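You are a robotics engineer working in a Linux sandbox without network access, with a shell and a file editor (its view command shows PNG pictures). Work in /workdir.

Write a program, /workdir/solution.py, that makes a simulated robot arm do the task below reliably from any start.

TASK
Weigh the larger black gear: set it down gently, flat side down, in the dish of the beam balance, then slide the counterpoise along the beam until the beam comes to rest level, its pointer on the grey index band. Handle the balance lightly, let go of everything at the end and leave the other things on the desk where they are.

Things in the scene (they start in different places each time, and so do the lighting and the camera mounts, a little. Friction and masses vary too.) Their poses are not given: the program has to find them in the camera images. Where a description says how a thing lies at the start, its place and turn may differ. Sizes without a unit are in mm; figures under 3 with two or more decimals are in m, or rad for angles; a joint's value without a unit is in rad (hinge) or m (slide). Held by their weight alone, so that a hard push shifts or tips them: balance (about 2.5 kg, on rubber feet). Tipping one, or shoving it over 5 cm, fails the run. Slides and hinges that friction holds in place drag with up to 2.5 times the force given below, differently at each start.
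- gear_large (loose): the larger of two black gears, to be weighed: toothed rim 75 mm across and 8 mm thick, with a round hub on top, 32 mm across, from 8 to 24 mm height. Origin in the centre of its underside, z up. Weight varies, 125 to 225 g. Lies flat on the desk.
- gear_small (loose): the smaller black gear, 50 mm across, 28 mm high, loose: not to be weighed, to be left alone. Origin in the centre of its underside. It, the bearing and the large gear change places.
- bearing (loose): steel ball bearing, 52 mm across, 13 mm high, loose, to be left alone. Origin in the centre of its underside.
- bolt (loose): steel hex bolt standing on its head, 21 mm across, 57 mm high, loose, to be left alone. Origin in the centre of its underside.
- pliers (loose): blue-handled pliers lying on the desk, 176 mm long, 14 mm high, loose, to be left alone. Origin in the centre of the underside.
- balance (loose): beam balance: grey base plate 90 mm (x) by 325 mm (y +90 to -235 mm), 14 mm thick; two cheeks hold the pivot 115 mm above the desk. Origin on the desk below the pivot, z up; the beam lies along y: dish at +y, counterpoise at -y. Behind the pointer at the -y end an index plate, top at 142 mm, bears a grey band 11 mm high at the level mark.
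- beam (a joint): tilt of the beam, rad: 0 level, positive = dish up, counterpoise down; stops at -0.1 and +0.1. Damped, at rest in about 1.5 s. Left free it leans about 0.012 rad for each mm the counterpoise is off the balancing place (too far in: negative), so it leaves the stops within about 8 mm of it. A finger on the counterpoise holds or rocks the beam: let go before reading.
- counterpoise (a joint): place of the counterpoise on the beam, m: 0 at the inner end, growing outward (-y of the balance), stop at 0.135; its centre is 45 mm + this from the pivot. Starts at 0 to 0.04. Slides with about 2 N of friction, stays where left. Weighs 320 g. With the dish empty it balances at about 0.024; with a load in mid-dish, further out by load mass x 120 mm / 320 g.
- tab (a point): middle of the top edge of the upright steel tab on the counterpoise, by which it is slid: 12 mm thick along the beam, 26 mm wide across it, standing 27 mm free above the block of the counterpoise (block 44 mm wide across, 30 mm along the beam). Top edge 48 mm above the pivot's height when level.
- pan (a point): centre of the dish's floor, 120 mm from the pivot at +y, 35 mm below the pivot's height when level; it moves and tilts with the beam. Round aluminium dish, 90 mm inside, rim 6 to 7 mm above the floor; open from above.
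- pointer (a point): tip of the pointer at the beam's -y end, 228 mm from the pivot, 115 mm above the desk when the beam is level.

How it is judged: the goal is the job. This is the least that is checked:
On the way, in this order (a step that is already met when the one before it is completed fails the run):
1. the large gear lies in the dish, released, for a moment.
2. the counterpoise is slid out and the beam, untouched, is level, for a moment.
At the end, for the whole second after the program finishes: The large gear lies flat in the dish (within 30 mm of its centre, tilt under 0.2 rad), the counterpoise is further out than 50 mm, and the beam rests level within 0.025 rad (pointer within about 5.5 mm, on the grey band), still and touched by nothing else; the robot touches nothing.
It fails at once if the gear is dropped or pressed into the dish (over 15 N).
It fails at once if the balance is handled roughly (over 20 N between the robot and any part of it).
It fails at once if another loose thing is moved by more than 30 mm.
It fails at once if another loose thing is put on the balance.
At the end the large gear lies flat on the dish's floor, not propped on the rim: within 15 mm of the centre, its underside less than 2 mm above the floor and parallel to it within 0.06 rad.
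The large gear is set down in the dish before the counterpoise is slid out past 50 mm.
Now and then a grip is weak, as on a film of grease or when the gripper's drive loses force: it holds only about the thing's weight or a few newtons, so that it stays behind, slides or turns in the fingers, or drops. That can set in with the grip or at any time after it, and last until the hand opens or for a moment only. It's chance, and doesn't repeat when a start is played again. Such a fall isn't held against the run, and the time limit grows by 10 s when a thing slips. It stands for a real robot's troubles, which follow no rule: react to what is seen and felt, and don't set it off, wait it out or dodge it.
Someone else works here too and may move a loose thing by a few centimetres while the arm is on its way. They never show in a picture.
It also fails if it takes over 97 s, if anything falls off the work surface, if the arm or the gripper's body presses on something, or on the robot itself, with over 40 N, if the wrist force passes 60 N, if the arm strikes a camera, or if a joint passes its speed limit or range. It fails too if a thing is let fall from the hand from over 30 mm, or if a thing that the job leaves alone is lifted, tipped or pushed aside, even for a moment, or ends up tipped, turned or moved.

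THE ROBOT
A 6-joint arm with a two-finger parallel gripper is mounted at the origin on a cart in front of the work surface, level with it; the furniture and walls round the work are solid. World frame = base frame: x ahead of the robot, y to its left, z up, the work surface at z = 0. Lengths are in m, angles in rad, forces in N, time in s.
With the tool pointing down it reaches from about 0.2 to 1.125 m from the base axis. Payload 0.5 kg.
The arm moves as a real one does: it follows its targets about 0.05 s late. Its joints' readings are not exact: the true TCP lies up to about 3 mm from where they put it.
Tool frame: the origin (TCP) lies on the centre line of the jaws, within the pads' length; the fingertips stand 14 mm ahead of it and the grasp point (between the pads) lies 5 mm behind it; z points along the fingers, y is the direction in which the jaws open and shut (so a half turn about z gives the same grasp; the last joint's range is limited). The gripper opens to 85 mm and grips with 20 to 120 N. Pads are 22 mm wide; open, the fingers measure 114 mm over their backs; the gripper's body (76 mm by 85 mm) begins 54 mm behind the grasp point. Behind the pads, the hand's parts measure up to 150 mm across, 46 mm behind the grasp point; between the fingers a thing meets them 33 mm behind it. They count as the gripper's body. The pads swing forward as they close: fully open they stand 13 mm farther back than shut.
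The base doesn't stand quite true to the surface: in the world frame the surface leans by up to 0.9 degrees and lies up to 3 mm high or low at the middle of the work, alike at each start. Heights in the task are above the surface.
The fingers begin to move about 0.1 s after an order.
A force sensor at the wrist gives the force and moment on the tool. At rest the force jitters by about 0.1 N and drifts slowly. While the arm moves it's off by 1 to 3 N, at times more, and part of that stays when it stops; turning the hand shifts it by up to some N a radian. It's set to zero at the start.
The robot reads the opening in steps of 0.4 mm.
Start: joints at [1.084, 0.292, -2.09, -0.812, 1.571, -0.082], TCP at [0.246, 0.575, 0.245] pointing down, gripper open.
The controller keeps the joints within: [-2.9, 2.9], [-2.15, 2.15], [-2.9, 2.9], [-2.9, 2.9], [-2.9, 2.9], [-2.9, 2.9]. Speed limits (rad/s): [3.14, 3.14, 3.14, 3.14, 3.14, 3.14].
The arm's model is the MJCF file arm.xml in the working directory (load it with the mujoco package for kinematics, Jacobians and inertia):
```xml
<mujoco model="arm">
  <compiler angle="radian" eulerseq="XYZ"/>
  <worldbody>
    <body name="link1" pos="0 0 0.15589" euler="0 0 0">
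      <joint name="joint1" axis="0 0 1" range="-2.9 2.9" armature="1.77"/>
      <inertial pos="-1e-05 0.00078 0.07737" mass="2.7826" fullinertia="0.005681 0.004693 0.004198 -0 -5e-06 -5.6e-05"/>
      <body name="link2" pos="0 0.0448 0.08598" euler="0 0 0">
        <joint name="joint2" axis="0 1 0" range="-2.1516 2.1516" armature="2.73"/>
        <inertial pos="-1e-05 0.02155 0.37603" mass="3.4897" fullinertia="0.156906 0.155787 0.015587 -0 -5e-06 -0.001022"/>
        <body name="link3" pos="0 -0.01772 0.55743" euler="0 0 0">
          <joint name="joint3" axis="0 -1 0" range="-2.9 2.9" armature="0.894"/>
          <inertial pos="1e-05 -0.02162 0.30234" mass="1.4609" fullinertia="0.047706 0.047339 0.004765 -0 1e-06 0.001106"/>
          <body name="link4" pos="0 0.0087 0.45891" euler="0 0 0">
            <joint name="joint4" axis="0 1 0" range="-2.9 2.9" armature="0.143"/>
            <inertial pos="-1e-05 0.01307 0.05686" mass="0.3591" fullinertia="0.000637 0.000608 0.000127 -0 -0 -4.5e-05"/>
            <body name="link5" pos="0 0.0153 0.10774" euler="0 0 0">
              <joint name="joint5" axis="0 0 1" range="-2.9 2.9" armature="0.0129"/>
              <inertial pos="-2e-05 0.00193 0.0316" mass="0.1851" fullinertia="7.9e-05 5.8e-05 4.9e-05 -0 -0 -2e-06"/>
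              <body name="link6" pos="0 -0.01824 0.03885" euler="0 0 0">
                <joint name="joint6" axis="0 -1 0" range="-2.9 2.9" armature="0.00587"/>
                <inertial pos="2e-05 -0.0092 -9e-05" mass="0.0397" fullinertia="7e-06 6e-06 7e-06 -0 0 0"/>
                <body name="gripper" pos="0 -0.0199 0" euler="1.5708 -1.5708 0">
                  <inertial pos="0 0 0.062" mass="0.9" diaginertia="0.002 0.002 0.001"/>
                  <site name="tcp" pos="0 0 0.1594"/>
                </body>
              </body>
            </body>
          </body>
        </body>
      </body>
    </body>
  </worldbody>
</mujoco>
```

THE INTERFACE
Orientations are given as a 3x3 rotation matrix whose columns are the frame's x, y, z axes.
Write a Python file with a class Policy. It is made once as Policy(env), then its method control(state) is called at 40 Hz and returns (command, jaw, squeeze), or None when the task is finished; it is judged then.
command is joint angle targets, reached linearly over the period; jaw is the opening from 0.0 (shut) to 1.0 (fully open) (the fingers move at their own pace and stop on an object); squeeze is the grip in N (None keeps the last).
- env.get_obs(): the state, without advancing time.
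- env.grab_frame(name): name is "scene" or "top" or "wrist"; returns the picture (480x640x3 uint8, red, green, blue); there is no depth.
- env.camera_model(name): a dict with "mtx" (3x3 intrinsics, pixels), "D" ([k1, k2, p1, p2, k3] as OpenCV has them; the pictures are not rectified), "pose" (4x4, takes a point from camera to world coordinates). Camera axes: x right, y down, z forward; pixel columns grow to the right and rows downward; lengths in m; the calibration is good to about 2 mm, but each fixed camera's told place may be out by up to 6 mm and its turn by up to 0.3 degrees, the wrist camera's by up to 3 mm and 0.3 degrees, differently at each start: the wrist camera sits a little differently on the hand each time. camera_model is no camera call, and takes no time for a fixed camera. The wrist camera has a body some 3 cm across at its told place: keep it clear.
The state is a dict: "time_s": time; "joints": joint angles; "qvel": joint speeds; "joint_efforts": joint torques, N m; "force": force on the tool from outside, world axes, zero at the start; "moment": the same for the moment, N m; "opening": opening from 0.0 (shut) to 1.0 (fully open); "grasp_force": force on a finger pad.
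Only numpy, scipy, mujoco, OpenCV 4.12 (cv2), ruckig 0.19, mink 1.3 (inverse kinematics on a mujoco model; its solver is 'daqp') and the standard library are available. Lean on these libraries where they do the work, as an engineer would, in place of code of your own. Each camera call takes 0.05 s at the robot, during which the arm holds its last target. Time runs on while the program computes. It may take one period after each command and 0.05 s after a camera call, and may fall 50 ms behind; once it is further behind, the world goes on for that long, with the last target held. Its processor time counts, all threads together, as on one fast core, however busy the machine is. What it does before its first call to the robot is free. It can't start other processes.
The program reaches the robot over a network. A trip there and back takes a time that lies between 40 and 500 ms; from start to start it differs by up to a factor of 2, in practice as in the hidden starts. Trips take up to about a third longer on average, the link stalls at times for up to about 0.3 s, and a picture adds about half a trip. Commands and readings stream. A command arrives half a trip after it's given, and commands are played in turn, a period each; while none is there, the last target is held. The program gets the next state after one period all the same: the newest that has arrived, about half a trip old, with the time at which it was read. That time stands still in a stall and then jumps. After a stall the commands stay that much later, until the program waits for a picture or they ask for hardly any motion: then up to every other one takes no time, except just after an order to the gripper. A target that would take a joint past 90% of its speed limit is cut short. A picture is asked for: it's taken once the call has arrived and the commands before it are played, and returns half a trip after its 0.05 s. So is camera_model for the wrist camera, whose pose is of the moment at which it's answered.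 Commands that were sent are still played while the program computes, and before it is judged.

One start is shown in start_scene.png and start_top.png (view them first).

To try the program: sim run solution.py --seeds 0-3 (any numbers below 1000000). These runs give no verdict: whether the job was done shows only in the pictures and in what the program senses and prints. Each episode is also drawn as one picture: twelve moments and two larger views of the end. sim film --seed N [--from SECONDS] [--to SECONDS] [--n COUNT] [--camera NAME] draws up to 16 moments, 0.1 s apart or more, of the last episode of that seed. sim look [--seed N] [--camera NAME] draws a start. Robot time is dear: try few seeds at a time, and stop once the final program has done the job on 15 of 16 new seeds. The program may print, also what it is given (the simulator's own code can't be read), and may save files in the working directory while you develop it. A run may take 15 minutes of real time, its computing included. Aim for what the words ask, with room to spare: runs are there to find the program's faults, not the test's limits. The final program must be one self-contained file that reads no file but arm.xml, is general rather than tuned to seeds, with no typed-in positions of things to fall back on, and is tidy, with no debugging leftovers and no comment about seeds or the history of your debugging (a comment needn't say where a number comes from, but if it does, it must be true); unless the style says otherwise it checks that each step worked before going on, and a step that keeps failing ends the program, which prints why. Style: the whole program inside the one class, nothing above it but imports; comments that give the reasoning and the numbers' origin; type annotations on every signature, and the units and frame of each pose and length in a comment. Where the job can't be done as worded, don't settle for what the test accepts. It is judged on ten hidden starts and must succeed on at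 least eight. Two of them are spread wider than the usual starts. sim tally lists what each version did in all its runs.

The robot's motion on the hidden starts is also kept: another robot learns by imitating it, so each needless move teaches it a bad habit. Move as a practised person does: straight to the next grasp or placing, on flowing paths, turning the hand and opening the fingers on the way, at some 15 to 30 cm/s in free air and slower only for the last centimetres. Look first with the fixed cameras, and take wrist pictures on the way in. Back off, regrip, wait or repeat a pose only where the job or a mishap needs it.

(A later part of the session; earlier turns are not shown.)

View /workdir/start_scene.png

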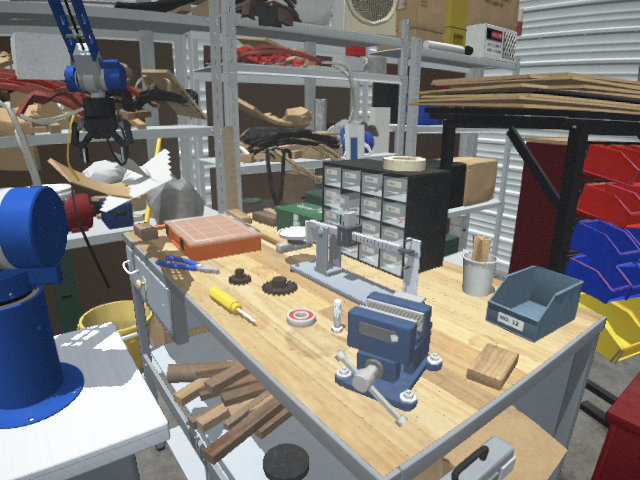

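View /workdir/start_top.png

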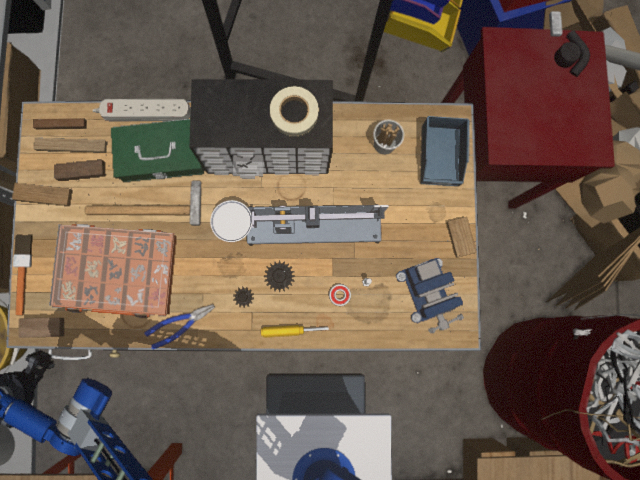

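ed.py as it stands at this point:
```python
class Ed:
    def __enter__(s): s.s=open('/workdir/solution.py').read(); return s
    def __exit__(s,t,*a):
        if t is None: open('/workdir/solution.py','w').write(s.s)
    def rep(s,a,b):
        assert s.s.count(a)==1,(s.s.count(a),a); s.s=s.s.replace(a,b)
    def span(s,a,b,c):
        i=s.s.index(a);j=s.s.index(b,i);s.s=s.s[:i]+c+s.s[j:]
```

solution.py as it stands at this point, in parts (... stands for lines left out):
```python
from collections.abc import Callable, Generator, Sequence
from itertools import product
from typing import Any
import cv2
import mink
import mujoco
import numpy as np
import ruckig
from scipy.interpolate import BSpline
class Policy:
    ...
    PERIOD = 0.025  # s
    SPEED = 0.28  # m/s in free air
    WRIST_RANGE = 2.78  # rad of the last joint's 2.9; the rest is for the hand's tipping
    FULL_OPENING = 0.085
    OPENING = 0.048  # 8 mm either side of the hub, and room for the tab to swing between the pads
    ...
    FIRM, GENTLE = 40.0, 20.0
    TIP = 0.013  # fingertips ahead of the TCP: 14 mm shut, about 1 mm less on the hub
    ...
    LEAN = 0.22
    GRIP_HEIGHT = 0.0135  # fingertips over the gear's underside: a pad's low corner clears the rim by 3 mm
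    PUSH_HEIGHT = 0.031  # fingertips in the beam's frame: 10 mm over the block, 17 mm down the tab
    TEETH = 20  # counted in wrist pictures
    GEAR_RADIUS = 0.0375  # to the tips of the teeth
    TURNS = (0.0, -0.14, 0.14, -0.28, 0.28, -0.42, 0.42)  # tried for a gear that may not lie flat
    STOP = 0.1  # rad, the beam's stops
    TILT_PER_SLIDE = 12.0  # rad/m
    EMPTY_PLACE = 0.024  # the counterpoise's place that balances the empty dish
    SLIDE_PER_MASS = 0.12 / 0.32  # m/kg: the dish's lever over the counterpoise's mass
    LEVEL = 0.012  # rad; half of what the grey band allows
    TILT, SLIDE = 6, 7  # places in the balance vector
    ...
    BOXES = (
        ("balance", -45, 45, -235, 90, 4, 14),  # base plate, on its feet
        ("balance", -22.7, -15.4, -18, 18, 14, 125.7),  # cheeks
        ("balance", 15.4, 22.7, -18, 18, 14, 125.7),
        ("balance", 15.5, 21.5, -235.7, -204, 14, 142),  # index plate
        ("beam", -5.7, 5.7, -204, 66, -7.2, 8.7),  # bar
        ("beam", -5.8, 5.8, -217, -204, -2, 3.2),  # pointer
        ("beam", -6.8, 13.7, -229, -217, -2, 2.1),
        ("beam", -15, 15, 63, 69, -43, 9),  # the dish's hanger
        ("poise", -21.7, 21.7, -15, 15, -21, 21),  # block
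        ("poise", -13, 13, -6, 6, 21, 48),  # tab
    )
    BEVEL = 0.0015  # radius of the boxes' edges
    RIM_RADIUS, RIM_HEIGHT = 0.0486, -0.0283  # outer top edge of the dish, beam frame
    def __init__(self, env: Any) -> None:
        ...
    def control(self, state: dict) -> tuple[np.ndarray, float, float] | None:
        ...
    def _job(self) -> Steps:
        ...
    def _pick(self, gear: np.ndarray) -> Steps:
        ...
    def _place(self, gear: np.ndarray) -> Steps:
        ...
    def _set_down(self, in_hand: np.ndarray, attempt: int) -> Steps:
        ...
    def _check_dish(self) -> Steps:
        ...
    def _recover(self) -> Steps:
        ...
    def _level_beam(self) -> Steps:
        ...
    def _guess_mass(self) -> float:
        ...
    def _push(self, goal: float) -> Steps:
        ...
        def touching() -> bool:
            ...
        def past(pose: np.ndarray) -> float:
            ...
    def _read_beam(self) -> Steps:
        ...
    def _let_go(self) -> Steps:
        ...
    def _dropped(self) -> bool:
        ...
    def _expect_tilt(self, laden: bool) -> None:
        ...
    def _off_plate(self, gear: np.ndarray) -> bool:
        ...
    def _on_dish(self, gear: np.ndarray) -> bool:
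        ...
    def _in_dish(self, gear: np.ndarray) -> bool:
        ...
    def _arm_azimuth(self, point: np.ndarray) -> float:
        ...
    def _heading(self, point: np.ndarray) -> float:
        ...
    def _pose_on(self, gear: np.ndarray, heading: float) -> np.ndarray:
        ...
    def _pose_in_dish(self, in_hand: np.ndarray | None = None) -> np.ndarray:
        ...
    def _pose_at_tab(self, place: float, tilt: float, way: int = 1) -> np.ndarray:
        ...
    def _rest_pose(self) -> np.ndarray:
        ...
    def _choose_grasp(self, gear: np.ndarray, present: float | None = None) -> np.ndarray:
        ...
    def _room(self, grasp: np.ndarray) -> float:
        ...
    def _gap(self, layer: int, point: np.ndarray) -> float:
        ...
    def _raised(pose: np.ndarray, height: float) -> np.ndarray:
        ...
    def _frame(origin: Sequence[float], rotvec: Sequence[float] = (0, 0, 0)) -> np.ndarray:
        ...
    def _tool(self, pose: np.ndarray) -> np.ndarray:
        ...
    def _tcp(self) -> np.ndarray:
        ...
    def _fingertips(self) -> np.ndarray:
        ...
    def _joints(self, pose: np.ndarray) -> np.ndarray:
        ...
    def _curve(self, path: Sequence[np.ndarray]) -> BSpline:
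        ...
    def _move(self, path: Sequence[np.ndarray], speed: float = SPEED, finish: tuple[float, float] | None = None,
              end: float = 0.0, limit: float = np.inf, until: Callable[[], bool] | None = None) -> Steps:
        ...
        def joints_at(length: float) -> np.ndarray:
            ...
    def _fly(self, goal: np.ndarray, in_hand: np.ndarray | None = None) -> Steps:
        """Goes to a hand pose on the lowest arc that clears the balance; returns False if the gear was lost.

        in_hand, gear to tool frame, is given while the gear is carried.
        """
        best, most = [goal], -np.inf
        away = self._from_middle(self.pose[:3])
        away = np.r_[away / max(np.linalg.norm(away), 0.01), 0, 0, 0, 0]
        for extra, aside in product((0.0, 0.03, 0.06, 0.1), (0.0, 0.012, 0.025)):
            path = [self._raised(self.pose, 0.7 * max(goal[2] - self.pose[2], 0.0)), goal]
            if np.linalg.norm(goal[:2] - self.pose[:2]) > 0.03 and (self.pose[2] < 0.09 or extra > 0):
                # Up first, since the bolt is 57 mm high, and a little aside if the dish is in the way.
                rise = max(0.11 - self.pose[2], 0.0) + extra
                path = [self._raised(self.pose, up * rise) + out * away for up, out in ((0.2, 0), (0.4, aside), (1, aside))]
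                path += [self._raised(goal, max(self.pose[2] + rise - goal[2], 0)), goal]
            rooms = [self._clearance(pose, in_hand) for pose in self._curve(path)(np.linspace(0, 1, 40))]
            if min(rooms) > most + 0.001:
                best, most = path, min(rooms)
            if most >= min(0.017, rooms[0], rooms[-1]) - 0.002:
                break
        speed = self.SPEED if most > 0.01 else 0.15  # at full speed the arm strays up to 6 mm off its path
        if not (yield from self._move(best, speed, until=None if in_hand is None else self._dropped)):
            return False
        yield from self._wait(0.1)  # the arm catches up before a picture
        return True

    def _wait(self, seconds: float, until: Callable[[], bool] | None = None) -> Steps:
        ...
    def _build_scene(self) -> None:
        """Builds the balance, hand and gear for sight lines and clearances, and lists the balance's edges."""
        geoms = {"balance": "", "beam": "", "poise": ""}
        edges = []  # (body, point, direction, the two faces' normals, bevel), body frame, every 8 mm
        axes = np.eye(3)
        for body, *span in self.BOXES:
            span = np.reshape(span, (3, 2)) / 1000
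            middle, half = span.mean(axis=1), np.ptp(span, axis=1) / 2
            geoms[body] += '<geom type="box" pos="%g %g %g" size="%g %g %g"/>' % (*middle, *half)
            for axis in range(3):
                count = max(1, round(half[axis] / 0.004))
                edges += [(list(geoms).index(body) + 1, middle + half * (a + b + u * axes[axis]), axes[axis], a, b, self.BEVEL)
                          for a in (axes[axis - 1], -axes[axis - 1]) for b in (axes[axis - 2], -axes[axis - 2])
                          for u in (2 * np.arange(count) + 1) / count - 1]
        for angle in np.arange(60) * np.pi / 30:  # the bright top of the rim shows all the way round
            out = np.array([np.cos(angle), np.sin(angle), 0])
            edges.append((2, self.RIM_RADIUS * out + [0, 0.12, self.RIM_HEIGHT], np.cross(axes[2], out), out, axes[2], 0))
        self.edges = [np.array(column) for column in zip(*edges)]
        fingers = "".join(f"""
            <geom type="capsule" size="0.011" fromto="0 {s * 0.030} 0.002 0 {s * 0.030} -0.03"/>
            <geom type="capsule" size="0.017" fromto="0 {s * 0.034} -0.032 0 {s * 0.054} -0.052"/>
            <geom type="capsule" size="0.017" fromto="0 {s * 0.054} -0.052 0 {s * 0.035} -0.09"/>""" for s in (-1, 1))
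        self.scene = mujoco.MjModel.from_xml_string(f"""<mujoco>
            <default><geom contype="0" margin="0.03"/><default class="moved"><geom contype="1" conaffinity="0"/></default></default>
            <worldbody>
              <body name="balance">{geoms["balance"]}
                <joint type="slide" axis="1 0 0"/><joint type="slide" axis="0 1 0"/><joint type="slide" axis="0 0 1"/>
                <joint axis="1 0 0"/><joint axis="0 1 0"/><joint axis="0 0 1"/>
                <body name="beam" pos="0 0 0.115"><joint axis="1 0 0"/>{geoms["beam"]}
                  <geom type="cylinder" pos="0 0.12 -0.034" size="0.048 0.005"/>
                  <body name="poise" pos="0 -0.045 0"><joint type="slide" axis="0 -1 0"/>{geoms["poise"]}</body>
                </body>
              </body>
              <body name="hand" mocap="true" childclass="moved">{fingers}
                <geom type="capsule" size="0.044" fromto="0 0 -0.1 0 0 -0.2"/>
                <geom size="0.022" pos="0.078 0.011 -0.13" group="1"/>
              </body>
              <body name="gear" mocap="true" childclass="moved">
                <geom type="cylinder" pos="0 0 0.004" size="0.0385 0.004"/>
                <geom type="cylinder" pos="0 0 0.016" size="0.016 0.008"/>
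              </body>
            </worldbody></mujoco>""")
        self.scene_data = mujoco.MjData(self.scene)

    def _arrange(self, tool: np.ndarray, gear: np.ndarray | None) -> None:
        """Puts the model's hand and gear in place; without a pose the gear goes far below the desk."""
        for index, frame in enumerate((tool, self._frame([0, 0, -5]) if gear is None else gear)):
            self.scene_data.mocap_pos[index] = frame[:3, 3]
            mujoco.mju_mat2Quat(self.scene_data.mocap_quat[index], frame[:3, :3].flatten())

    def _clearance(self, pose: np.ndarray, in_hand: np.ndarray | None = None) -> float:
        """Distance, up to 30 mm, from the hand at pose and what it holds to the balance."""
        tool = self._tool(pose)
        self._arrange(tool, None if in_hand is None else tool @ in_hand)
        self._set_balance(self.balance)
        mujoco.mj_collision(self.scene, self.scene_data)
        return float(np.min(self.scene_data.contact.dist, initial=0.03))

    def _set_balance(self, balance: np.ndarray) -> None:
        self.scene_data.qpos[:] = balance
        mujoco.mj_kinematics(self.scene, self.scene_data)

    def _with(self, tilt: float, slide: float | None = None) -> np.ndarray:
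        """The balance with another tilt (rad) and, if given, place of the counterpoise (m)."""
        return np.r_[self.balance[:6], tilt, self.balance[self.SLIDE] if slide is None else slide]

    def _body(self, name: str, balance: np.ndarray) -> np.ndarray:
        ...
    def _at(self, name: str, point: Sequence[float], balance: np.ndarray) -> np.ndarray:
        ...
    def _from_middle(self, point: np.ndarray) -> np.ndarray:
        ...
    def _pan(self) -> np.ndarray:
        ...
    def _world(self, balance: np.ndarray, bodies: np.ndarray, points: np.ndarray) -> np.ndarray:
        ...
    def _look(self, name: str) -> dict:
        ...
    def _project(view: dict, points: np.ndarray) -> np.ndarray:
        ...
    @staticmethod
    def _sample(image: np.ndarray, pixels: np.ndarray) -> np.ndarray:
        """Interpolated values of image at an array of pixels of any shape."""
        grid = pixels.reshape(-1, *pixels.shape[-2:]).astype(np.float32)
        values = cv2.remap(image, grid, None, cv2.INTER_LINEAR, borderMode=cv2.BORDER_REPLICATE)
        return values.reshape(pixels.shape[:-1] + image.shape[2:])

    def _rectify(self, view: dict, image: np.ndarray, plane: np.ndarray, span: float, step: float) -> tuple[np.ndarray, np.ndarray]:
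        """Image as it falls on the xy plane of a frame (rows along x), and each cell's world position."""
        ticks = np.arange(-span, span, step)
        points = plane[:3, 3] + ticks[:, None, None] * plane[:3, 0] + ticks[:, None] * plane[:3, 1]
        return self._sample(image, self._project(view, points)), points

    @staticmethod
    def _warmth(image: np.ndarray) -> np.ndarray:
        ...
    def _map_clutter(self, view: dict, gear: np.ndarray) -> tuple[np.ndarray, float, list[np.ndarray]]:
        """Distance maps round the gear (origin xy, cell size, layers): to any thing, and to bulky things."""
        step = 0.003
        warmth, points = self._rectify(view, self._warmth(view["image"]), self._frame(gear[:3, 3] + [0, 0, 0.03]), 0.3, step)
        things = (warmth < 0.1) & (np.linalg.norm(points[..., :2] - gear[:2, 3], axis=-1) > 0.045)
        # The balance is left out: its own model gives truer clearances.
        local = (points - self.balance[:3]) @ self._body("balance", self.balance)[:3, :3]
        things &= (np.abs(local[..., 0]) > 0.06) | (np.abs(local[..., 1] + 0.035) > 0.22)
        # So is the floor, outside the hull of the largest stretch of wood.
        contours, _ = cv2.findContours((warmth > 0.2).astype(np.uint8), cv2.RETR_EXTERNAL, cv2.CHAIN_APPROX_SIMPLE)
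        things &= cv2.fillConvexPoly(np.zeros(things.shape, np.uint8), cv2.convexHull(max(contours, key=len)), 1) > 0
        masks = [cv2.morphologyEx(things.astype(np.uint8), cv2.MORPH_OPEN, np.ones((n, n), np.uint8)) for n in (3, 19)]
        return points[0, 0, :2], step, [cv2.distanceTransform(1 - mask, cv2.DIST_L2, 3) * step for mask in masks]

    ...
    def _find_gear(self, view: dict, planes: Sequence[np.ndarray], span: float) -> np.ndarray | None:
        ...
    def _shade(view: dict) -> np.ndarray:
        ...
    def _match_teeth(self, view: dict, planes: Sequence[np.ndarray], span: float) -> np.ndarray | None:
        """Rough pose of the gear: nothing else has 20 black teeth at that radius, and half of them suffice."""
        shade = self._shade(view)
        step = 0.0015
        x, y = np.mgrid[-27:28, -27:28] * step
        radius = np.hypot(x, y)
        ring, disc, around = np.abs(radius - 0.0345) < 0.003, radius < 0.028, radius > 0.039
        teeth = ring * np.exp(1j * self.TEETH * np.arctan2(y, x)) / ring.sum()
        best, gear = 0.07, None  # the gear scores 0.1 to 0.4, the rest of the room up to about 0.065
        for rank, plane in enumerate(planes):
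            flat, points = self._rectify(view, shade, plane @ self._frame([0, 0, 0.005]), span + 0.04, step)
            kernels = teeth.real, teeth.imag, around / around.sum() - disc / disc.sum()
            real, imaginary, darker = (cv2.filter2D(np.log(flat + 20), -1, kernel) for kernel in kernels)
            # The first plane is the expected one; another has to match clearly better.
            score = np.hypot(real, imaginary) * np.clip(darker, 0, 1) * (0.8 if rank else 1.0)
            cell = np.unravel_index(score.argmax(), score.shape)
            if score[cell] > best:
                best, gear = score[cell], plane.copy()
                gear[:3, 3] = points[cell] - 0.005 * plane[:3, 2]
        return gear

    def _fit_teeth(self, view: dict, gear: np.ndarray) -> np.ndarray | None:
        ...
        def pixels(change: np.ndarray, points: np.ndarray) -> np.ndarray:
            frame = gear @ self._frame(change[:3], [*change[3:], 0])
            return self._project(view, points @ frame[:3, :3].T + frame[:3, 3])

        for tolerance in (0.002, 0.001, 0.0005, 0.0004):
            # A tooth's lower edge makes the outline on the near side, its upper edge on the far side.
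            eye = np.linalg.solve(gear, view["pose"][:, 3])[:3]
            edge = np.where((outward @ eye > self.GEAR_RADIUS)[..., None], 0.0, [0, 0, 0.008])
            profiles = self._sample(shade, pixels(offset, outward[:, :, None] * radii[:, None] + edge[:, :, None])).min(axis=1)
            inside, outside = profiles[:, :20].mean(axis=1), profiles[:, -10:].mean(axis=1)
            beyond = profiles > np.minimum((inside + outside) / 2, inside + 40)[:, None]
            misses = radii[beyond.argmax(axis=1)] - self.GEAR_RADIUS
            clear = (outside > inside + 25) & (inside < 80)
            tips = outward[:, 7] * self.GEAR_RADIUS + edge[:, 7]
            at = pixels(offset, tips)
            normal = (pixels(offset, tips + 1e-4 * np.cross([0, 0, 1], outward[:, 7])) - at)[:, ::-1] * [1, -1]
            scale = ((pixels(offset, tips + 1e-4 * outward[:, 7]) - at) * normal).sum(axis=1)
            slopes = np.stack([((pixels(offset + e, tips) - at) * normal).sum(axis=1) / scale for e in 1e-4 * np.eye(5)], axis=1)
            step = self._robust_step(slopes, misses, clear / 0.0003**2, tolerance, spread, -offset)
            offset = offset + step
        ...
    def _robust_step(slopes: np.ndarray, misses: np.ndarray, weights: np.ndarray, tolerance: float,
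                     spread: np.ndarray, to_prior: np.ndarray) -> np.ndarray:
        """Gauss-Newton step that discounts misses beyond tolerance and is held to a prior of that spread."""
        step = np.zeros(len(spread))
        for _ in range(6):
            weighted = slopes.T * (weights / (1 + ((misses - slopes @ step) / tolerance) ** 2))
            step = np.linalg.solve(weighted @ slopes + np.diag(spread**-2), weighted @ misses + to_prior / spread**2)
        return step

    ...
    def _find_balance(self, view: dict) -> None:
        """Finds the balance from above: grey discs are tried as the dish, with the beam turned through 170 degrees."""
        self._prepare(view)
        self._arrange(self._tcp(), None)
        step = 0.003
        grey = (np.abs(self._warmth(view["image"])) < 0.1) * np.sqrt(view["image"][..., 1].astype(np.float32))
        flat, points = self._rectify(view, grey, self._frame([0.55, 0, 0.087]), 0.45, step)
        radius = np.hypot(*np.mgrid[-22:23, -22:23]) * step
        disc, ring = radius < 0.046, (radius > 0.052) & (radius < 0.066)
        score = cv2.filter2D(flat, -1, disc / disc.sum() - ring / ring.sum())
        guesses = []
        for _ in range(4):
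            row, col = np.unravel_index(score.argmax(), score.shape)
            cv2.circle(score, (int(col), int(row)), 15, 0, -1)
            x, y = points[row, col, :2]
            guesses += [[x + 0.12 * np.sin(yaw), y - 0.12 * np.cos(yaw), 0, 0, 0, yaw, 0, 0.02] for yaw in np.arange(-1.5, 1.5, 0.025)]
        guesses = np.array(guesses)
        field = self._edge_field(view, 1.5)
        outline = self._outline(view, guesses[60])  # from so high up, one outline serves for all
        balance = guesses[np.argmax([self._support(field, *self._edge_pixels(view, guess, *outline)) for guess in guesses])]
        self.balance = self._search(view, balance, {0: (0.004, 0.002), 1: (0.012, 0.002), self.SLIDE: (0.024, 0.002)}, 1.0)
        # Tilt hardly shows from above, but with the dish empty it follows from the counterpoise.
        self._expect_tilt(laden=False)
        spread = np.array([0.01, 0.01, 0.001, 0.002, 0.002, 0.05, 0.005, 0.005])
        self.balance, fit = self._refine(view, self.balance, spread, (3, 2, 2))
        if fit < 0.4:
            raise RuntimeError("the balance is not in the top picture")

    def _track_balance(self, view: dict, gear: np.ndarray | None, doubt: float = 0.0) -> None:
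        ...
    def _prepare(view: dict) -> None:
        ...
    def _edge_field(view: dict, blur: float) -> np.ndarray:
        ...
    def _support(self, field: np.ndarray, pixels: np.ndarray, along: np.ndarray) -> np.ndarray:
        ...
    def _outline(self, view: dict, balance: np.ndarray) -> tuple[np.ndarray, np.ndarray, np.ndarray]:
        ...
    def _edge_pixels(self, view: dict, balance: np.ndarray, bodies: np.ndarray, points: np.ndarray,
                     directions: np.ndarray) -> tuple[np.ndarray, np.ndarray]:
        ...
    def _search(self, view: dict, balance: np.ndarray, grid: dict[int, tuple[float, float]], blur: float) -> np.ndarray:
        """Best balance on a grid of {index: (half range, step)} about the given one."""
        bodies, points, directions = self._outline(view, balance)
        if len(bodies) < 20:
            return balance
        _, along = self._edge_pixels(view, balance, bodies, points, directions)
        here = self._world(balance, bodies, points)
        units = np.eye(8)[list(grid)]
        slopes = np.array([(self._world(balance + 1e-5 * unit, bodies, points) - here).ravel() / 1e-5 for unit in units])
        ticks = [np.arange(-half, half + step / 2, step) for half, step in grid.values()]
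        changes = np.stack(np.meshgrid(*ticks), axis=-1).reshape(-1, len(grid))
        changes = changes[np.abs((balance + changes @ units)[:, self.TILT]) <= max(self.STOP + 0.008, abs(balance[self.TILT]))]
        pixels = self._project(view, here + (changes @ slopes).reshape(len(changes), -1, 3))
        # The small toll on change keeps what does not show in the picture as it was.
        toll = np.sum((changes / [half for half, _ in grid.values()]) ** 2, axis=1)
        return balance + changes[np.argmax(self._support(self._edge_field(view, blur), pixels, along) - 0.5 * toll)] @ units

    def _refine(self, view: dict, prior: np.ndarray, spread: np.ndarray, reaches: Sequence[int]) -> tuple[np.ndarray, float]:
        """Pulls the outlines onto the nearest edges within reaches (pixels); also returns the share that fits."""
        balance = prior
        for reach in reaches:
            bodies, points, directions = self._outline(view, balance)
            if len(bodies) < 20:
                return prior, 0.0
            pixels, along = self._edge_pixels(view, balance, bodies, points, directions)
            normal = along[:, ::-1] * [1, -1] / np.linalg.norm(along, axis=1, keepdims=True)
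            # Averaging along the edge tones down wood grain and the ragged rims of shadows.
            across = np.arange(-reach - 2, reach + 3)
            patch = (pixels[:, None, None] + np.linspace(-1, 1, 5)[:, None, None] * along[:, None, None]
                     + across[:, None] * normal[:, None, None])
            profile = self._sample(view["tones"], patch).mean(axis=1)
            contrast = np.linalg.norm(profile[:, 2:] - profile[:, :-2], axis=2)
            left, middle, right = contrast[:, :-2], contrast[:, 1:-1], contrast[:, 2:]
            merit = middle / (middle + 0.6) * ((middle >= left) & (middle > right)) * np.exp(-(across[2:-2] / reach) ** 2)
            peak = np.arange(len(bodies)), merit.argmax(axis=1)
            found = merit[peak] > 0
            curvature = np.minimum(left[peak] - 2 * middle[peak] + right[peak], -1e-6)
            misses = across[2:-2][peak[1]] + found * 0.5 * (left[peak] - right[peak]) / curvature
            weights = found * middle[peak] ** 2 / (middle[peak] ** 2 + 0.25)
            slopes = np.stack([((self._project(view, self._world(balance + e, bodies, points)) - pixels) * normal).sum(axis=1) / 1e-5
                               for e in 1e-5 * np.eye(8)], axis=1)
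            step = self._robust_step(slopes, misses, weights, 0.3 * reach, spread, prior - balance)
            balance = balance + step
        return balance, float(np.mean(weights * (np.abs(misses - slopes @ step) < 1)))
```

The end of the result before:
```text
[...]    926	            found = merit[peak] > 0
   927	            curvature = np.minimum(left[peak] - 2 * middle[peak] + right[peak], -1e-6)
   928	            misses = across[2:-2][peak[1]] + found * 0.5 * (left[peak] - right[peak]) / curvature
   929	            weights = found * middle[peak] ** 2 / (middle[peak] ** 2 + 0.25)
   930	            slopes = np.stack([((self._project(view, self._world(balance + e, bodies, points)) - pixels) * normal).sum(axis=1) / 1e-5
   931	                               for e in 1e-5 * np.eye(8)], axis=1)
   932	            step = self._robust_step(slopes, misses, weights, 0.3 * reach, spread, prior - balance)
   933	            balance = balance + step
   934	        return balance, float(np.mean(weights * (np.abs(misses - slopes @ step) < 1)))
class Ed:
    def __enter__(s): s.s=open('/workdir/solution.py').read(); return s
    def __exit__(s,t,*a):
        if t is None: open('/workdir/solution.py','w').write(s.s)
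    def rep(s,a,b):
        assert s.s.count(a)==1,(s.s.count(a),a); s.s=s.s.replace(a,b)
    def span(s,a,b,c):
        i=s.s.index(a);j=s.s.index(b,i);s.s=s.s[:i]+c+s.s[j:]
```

```bash
cd /workdir && cp solution.py pre_tidy.py && cat > t.py <<'EOF'
from ed import Ed
with Ed() as e:
    e.rep('''                path = [self._raised(self.pose, up * rise) + out * away for up, out in ((0.2, 0), (0.4, aside), (1, aside))]
''','''                path = [self._raised(self.pose, up * rise) + out * away
                        for up, out in ((0.2, 0), (0.4, aside), (1, aside))]
''')
    e.rep('''                edges += [(list(geoms).index(body) + 1, middle + half * (a + b + u * axes[axis]), axes[axis], a, b, self.BEVEL)
''','''                edges += [(number, middle + half * (a + b + u * axes[axis]), axes[axis], a, b, self.BEVEL)
''')
    e.rep('''            for axis in range(3):
                count''','''            number = list(geoms).index(body) + 1  # MuJoCo's body 0 is the world
            for axis in range(3):
                count''')
    e.rep('''            edges.append((2, self.RIM_RADIUS * out + [0, 0.12, self.RIM_HEIGHT], np.cross(axes[2], out), out, axes[2], 0))
''','''            point = self.RIM_RADIUS * out + [0, 0.12, self.RIM_HEIGHT]
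            edges.append((2, point, np.cross(axes[2], out), out, axes[2], 0))
''')
    e.rep('''        fingers = "".join(''','''        # The hand (m, tool frame) is wrapped in capsules a few mm too large; the ball is the wrist camera.
        fingers = "".join(''')
    e.rep('''            <default><geom contype="0" margin="0.03"/><default class="moved"><geom contype="1" conaffinity="0"/></default></default>
''','''            <default>
              <geom contype="0" margin="0.03"/>
              <default class="moved"><geom contype="1" conaffinity="0"/></default>
            </default>
''')
    e.rep('''"""Puts the model's hand and gear in place; without a pose the gear goes far below the desk."""''',
          '''"""Puts the model's hand and gear (4x4, to world) in place; with no pose the gear goes far below the desk."""''')
    e.rep('''    def _set_balance(self, balance: np.ndarray) -> None:
''','''    def _set_balance(self, balance: np.ndarray) -> None:
        """Puts the model's balance in that state and brings all its frames up to date."""
''')
    e.rep('''plane: np.ndarray, span: float, step: float) -> tuple[np.ndarray, np.ndarray]:
        """Image as it falls on the xy plane of a frame (rows along x), and each cell's world position."""''',
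    '''plane: np.ndarray, span: float,
                 step: float) -> tuple[np.ndarray, np.ndarray]:
        """Image as it falls on the xy plane of a frame (4x4, to world; rows along x), and each cell's world place."""''')
    e.rep('''        warmth, points = self._rectify(view, self._warmth(view["image"]), self._frame(gear[:3, 3] + [0, 0, 0.03]), 0.3, step)
''','''        plane = self._frame(gear[:3, 3] + [0, 0, 0.03])  # half the height of the tallest loose thing
        warmth, points = self._rectify(view, self._warmth(view["image"]), plane, 0.3, step)
''')
    e.rep("the rest of the room up to about 0.065","the rest of the room stays below this")
    e.rep('''            profiles = self._sample(shade, pixels(offset, outward[:, :, None] * radii[:, None] + edge[:, :, None])).min(axis=1)
''','''            spokes = outward[:, :, None] * radii[:, None] + edge[:, :, None]
            profiles = self._sample(shade, pixels(offset, spokes)).min(axis=1)
''')
    e.rep('''            slopes = np.stack([((pixels(offset + e, tips) - at) * normal).sum(axis=1) / scale for e in 1e-4 * np.eye(5)], axis=1)
''','''            slopes = np.stack([((pixels(offset + e, tips) - at) * normal).sum(axis=1) / scale
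                               for e in 1e-4 * np.eye(5)], axis=1)
''')
    e.rep('''0, 0, 0, yaw, 0, 0.02] for yaw in''','''0, 0, 0, yaw, 0, 0.02]
                        for yaw in''')
    e.rep('''        balance = guesses[np.argmax([self._support(field, *self._edge_pixels(view, guess, *outline)) for guess in guesses])]
        self.balance = self._search(view, balance, {0: (0.004, 0.002), 1: (0.012, 0.002), self.SLIDE: (0.024, 0.002)}, 1.0)
''','''        supports = [self._support(field, *self._edge_pixels(view, guess, *outline)) for guess in guesses]
        grid = {0: (0.004, 0.002), 1: (0.012, 0.002), self.SLIDE: (0.024, 0.002)}
        self.balance = self._search(view, guesses[np.argmax(supports)], grid, 1.0)
''')
    e.rep('''        slopes = np.array([(self._world(balance + 1e-5 * unit, bodies, points) - here).ravel() / 1e-5 for unit in units])
''','''        slopes = np.array([(self._world(balance + e, bodies, points) - here).ravel() / 1e-5 for e in 1e-5 * units])
''')
    e.rep('''        changes = changes[np.abs((balance + changes @ units)[:, self.TILT]) <= max(self.STOP + 0.008, abs(balance[self.TILT]))]
''','''        tilts = (balance + changes @ units)[:, self.TILT]
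        changes = changes[np.abs(tilts) <= max(self.STOP + 0.008, abs(balance[self.TILT]))]
''')
    e.rep('''        return balance + changes[np.argmax(self._support(self._edge_field(view, blur), pixels, along) - 0.5 * toll)] @ units
''','''        support = self._support(self._edge_field(view, blur), pixels, along)
        return balance + changes[np.argmax(support - 0.5 * toll)] @ units
''')
    e.rep('''spread: np.ndarray, reaches: Sequence[int]) ->''','''spread: np.ndarray,
                reaches: Sequence[int]) ->''')
    e.rep('''            merit = middle / (middle + 0.6) * ((middle >= left) & (middle > right)) * np.exp(-(across[2:-2] / reach) ** 2)
''','''            crest = (middle >= left) & (middle > right)
            merit = middle / (middle + 0.6) * crest * np.exp(-(across[2:-2] / reach) ** 2)
''')
    e.rep('''            slopes = np.stack([((self._project(view, self._world(balance + e, bodies, points)) - pixels) * normal).sum(axis=1) / 1e-5
                               for e in 1e-5 * np.eye(8)], axis=1)
''','''            nudged = (self._project(view, self._world(balance + e, bodies, points)) for e in 1e-5 * np.eye(8))
            slopes = np.stack([((moved - pixels) * normal).sum(axis=1) / 1e-5 for moved in nudged], axis=1)
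''')
EOF
python t.py; awk 'length>120{print FNR": "$0}' solution.py; sed -n 234,250p solution.py
```

```text
238:         for name, height in (("wrist", max(0.075, self.pose[2] + 0.02)), ("wrist", 0.22), ("top", 0.22), ("wrist", 0.32)):
    def _recover(self) -> Steps:
        """Finds the gear again after a mishap, looking from ever higher up; returns its pose."""
        print("The gear is not where it should be; looking for it.")
        self.opening = self.OPENING
        for name, height in (("wrist", max(0.075, self.pose[2] + 0.02)), ("wrist", 0.22), ("top", 0.22), ("wrist", 0.32)):
            if height > self.pose[2]:
                yield from self._move([self._raised(self.pose, height - self.pose[2])])
                yield from self._wait(0.5)  # for the gear to come to rest
            view = self._look(name)
            planes = [self._frame(np.r_[self.pose[:2], self.balance[2] + z]) for z in (0, 0.014)]  # desk, base plate
            gear = self._match_teeth(view, planes + [self._pan()], 0.3)
            if gear is not None and name == "wrist":  # it may have come to lie on the edge of something
                planes = [gear @ self._frame([0, 0, 0], [a, b, 0]) for a, b in product(self.TURNS, repeat=2)]
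                gear = self._find_gear(view, planes, 0.009)
            if gear is not None:
                return gear
        raise RuntimeError("the gear is nowhere to be seen")
```

```bash
cd /workdir && cat > t.py <<'EOF'
from ed import Ed
with Ed() as e:
    e.rep('''        for name, height in (("wrist", max(0.075, self.pose[2] + 0.02)), ("wrist", 0.22), ("top", 0.22), ("wrist", 0.32)):
''','''        lowest = max(0.075, self.pose[2] + 0.02)
        for name, height in (("wrist", lowest), ("wrist", 0.22), ("top", 0.22), ("wrist", 0.32)):
''')
EOF
python t.py; python -m py_compile solution.py && md5sum solution.py && sim run solution.py --seeds 100-103
```

```text
74d16059ab05fd2dd5299c610141406e  solution.py
seed 100: ran (19.92 s, 0.76 s of it while the program computed)
  peaks (forces smoothed over 0.04 s; joint_speed as a share of its limit): {'wrist_N': 6.47, 'joint_speed': 0.35}
  printed:
    Level within 0.003 rad; counterpoise at 0.0856 m.
seed 101: ran (25.97 s, 1.27 s of it while the program computed)
  peaks (forces smoothed over 0.04 s; joint_speed as a share of its limit): {'wrist_N': 5.81, 'joint_speed': 0.44}
  printed:
    The gear is not where it should be; looking for it.
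    Level within 0.008 rad; counterpoise at 0.0753 m.
seed 102: ran (21.97 s, 0.89 s of it while the program computed)
  peaks (forces smoothed over 0.04 s; joint_speed as a share of its limit): {'wrist_N': 5.96, 'joint_speed': 0.46}; upsets: ['gear_large was moved 26 mm at 2.1 s']
  printed:
    Level within 0.004 rad; counterpoise at 0.0742 m.
seed 103: ran (24.48 s, 0.78 s of it while the program computed)
  peaks (forces smoothed over 0.04 s; joint_speed as a share of its limit): {'wrist_N': 10.32, 'joint_speed': 0.36}; upsets: ['gear_large was moved 18 mm at 3.6 s']
  printed:
    Level within 0.007 rad; counterpoise at 0.0855 m.
seed 100 drawn, picture: /workdir/pics/film_29_100.png
seed 101 drawn, picture: /workdir/pics/film_29_101.png
seed 102 drawn, picture: /workdir/pics/film_29_102.png
seed 103 drawn, picture: /workdir/pics/film_29_103.png
4 run
```

View /workdir/pics/film_29_100.png

View /workdir/pics/film_29_101.png

View /workdir/pics/film_29_102.png

View /workdir/pics/film_29_103.png

```bash
cd /workdir && sim tally | tail -15
```

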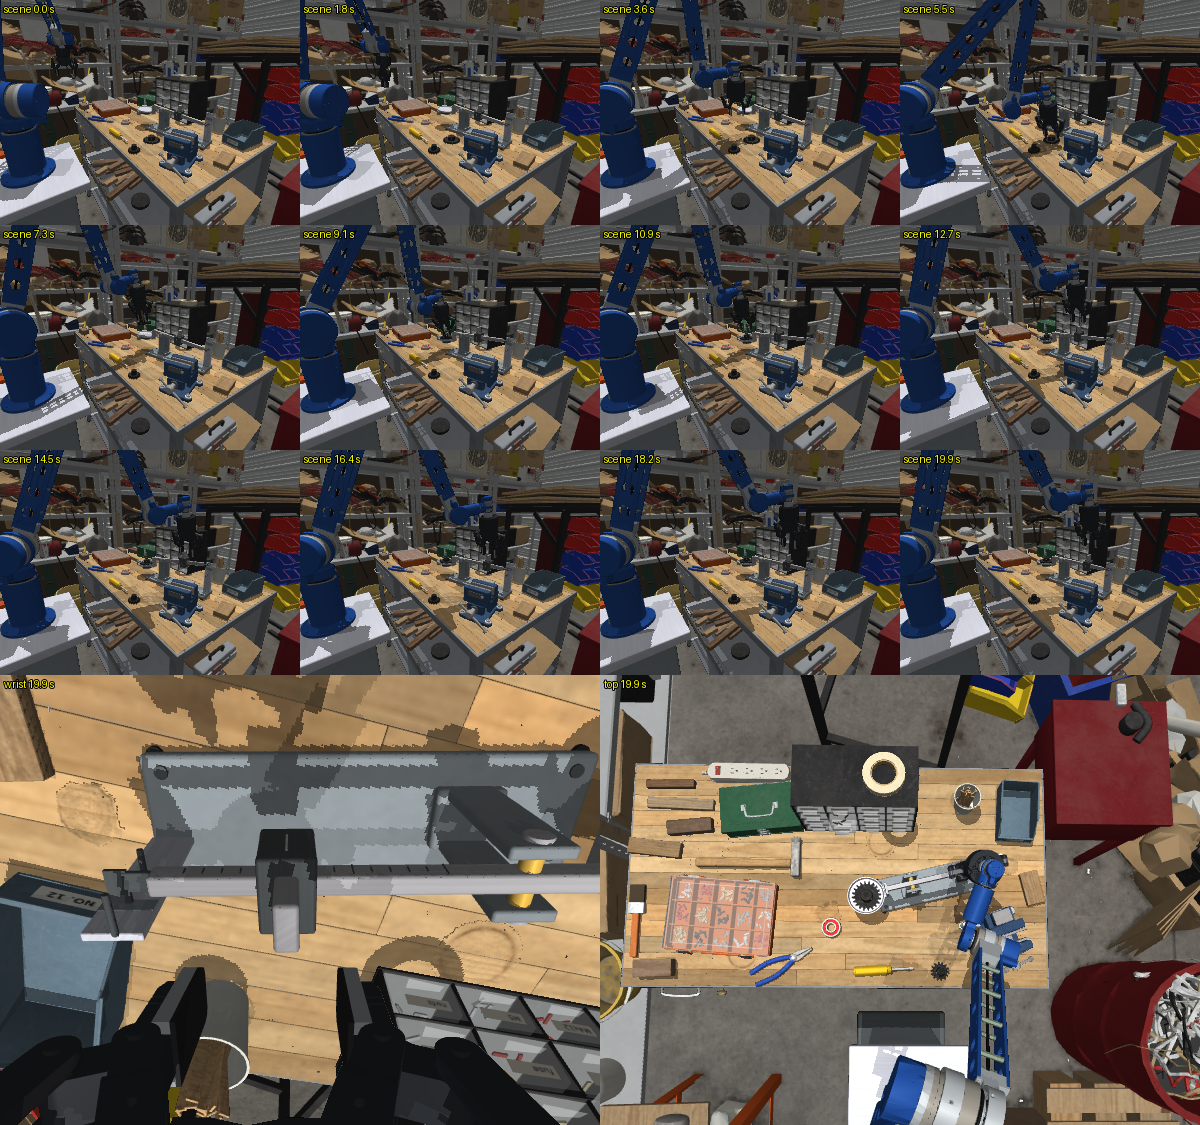

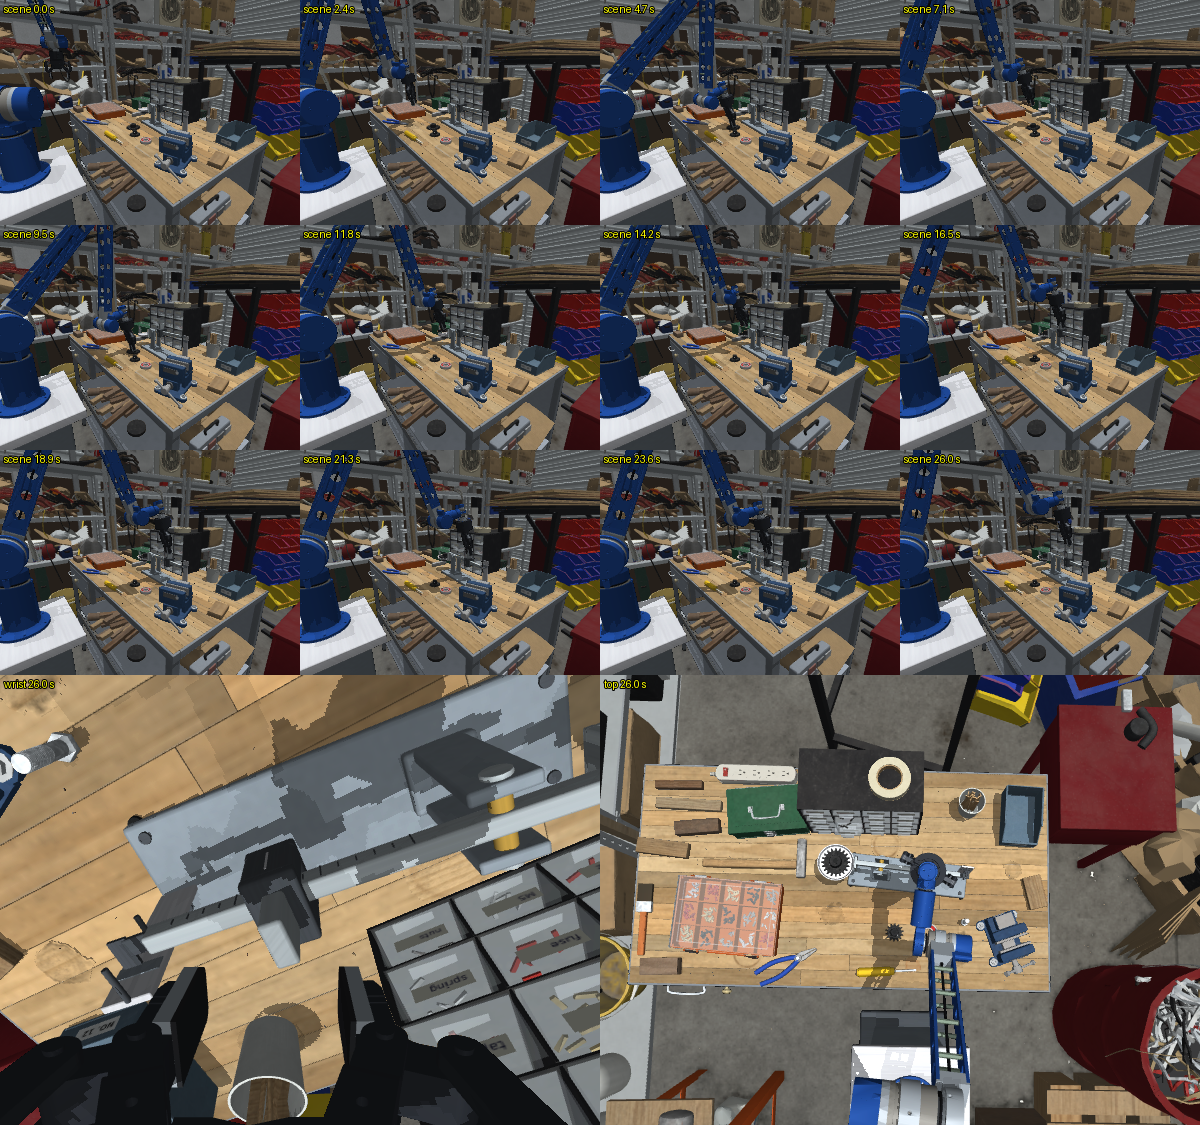

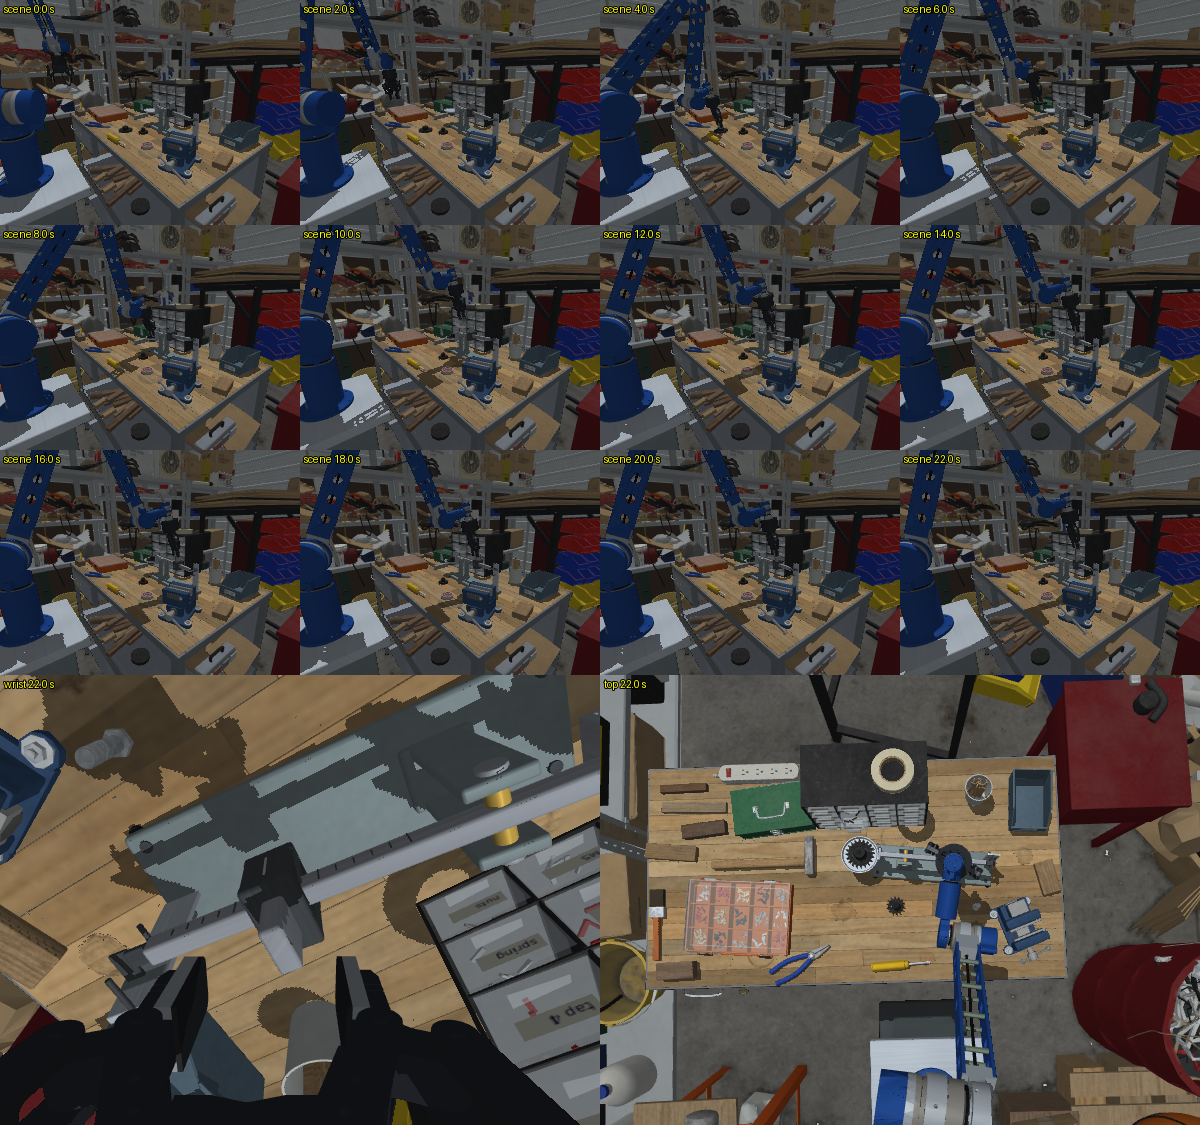

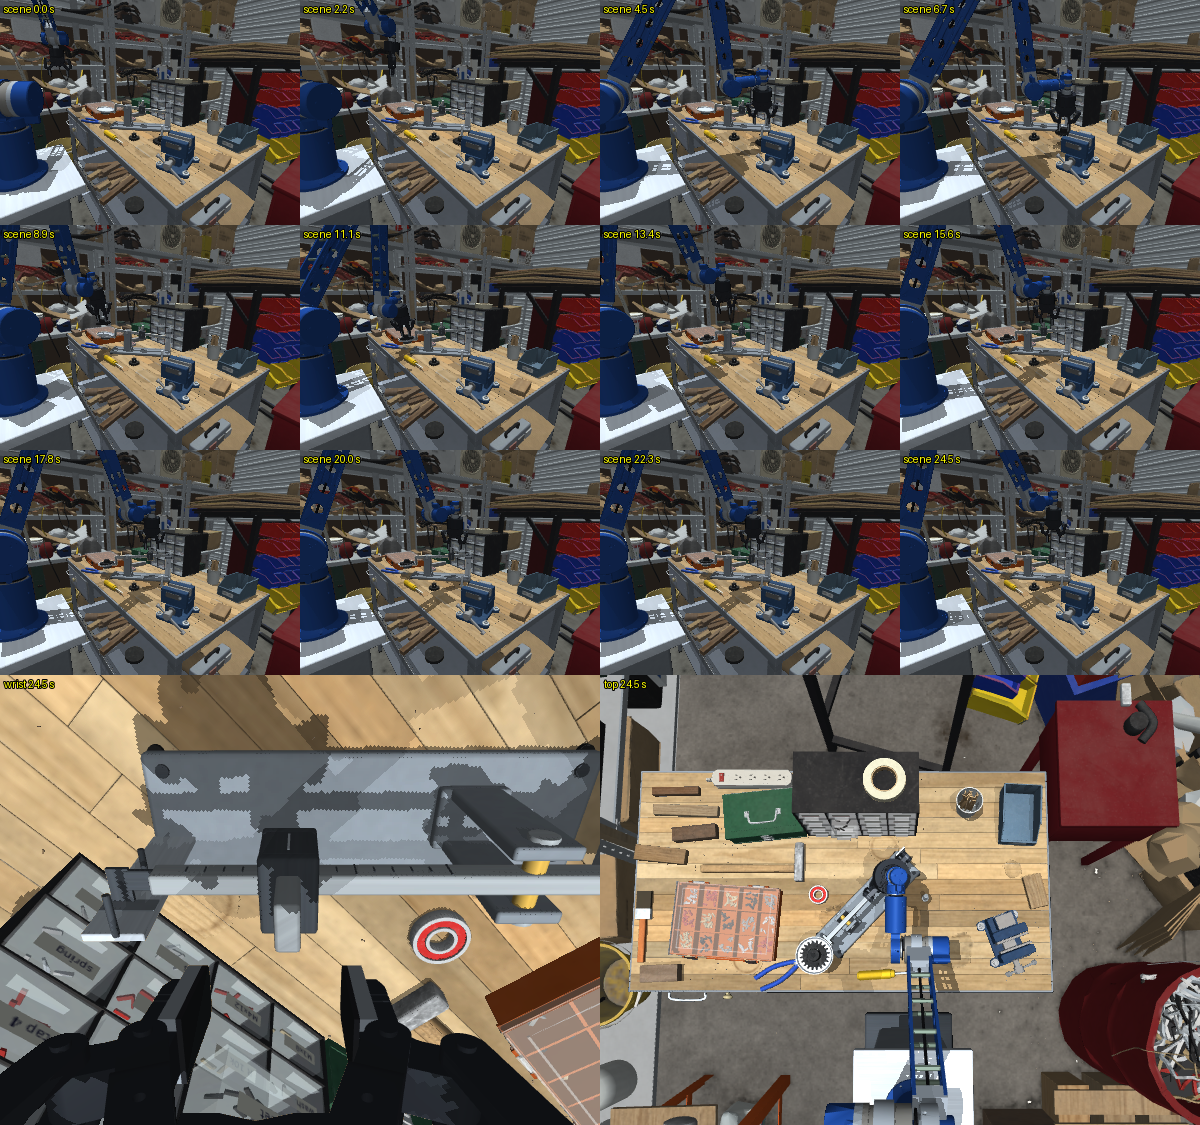

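```text
version 1, probe.py: 2 runs, on seeds 0-1; peak wrist force 0 N, highest fall 0 mm, largest shift of a thing to be left alone 0 mm
version 2, probe.py: 1 runs, on seeds 0; peak wrist force 2 N, highest fall 0 mm, largest shift of a thing to be left alone 0 mm
version 3, dev.py: 1 runs, on seeds 0; peak wrist force 1 N, highest fall 0 mm, largest shift of a thing to be left alone 0 mm
version 4, dev.py: 1 runs, on seeds 0; peak wrist force 9 N, highest fall 0 mm, largest shift of a thing to be left alone 0 mm
version 5, dev.py: 1 runs, on seeds 0; peak wrist force 7 N, highest fall 0 mm, largest shift of a thing to be left alone 0 mm
version 6, dev.py: 1 runs, on seeds 0; peak wrist force 7 N, highest fall 0 mm, largest shift of a thing to be left alone 0 mm
version 7, dev.py: 4 runs, on seeds 1-4; peak wrist force 11 N, highest fall 0 mm, largest shift of a thing to be left alone 0 mm
version 8, dev.py: 4 runs, on seeds 5-8; peak wrist force 9 N, highest fall 32 mm, largest shift of a thing to be left alone 0 mm
version 9, dev.py: 4 runs, on seeds 7,9-11; peak wrist force 11 N, highest fall 0 mm, largest shift of a thing to be left alone 0 mm
version 10, dev.py: 4 runs, on seeds 2,8-10; peak wrist force 11 N, highest fall 63 mm, largest shift of a thing to be left alone 0 mm
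version 11, dev.py: 2 runs, on seeds 9,11; peak wrist force 10 N, highest fall 32 mm, largest shift of a thing to be left alone 0 mm
version 12, solution.py as it stands: 4 runs, on seeds 100-103; peak wrist force 10 N, highest fall 0 mm, largest shift of a thing to be left alone 0 mm
```

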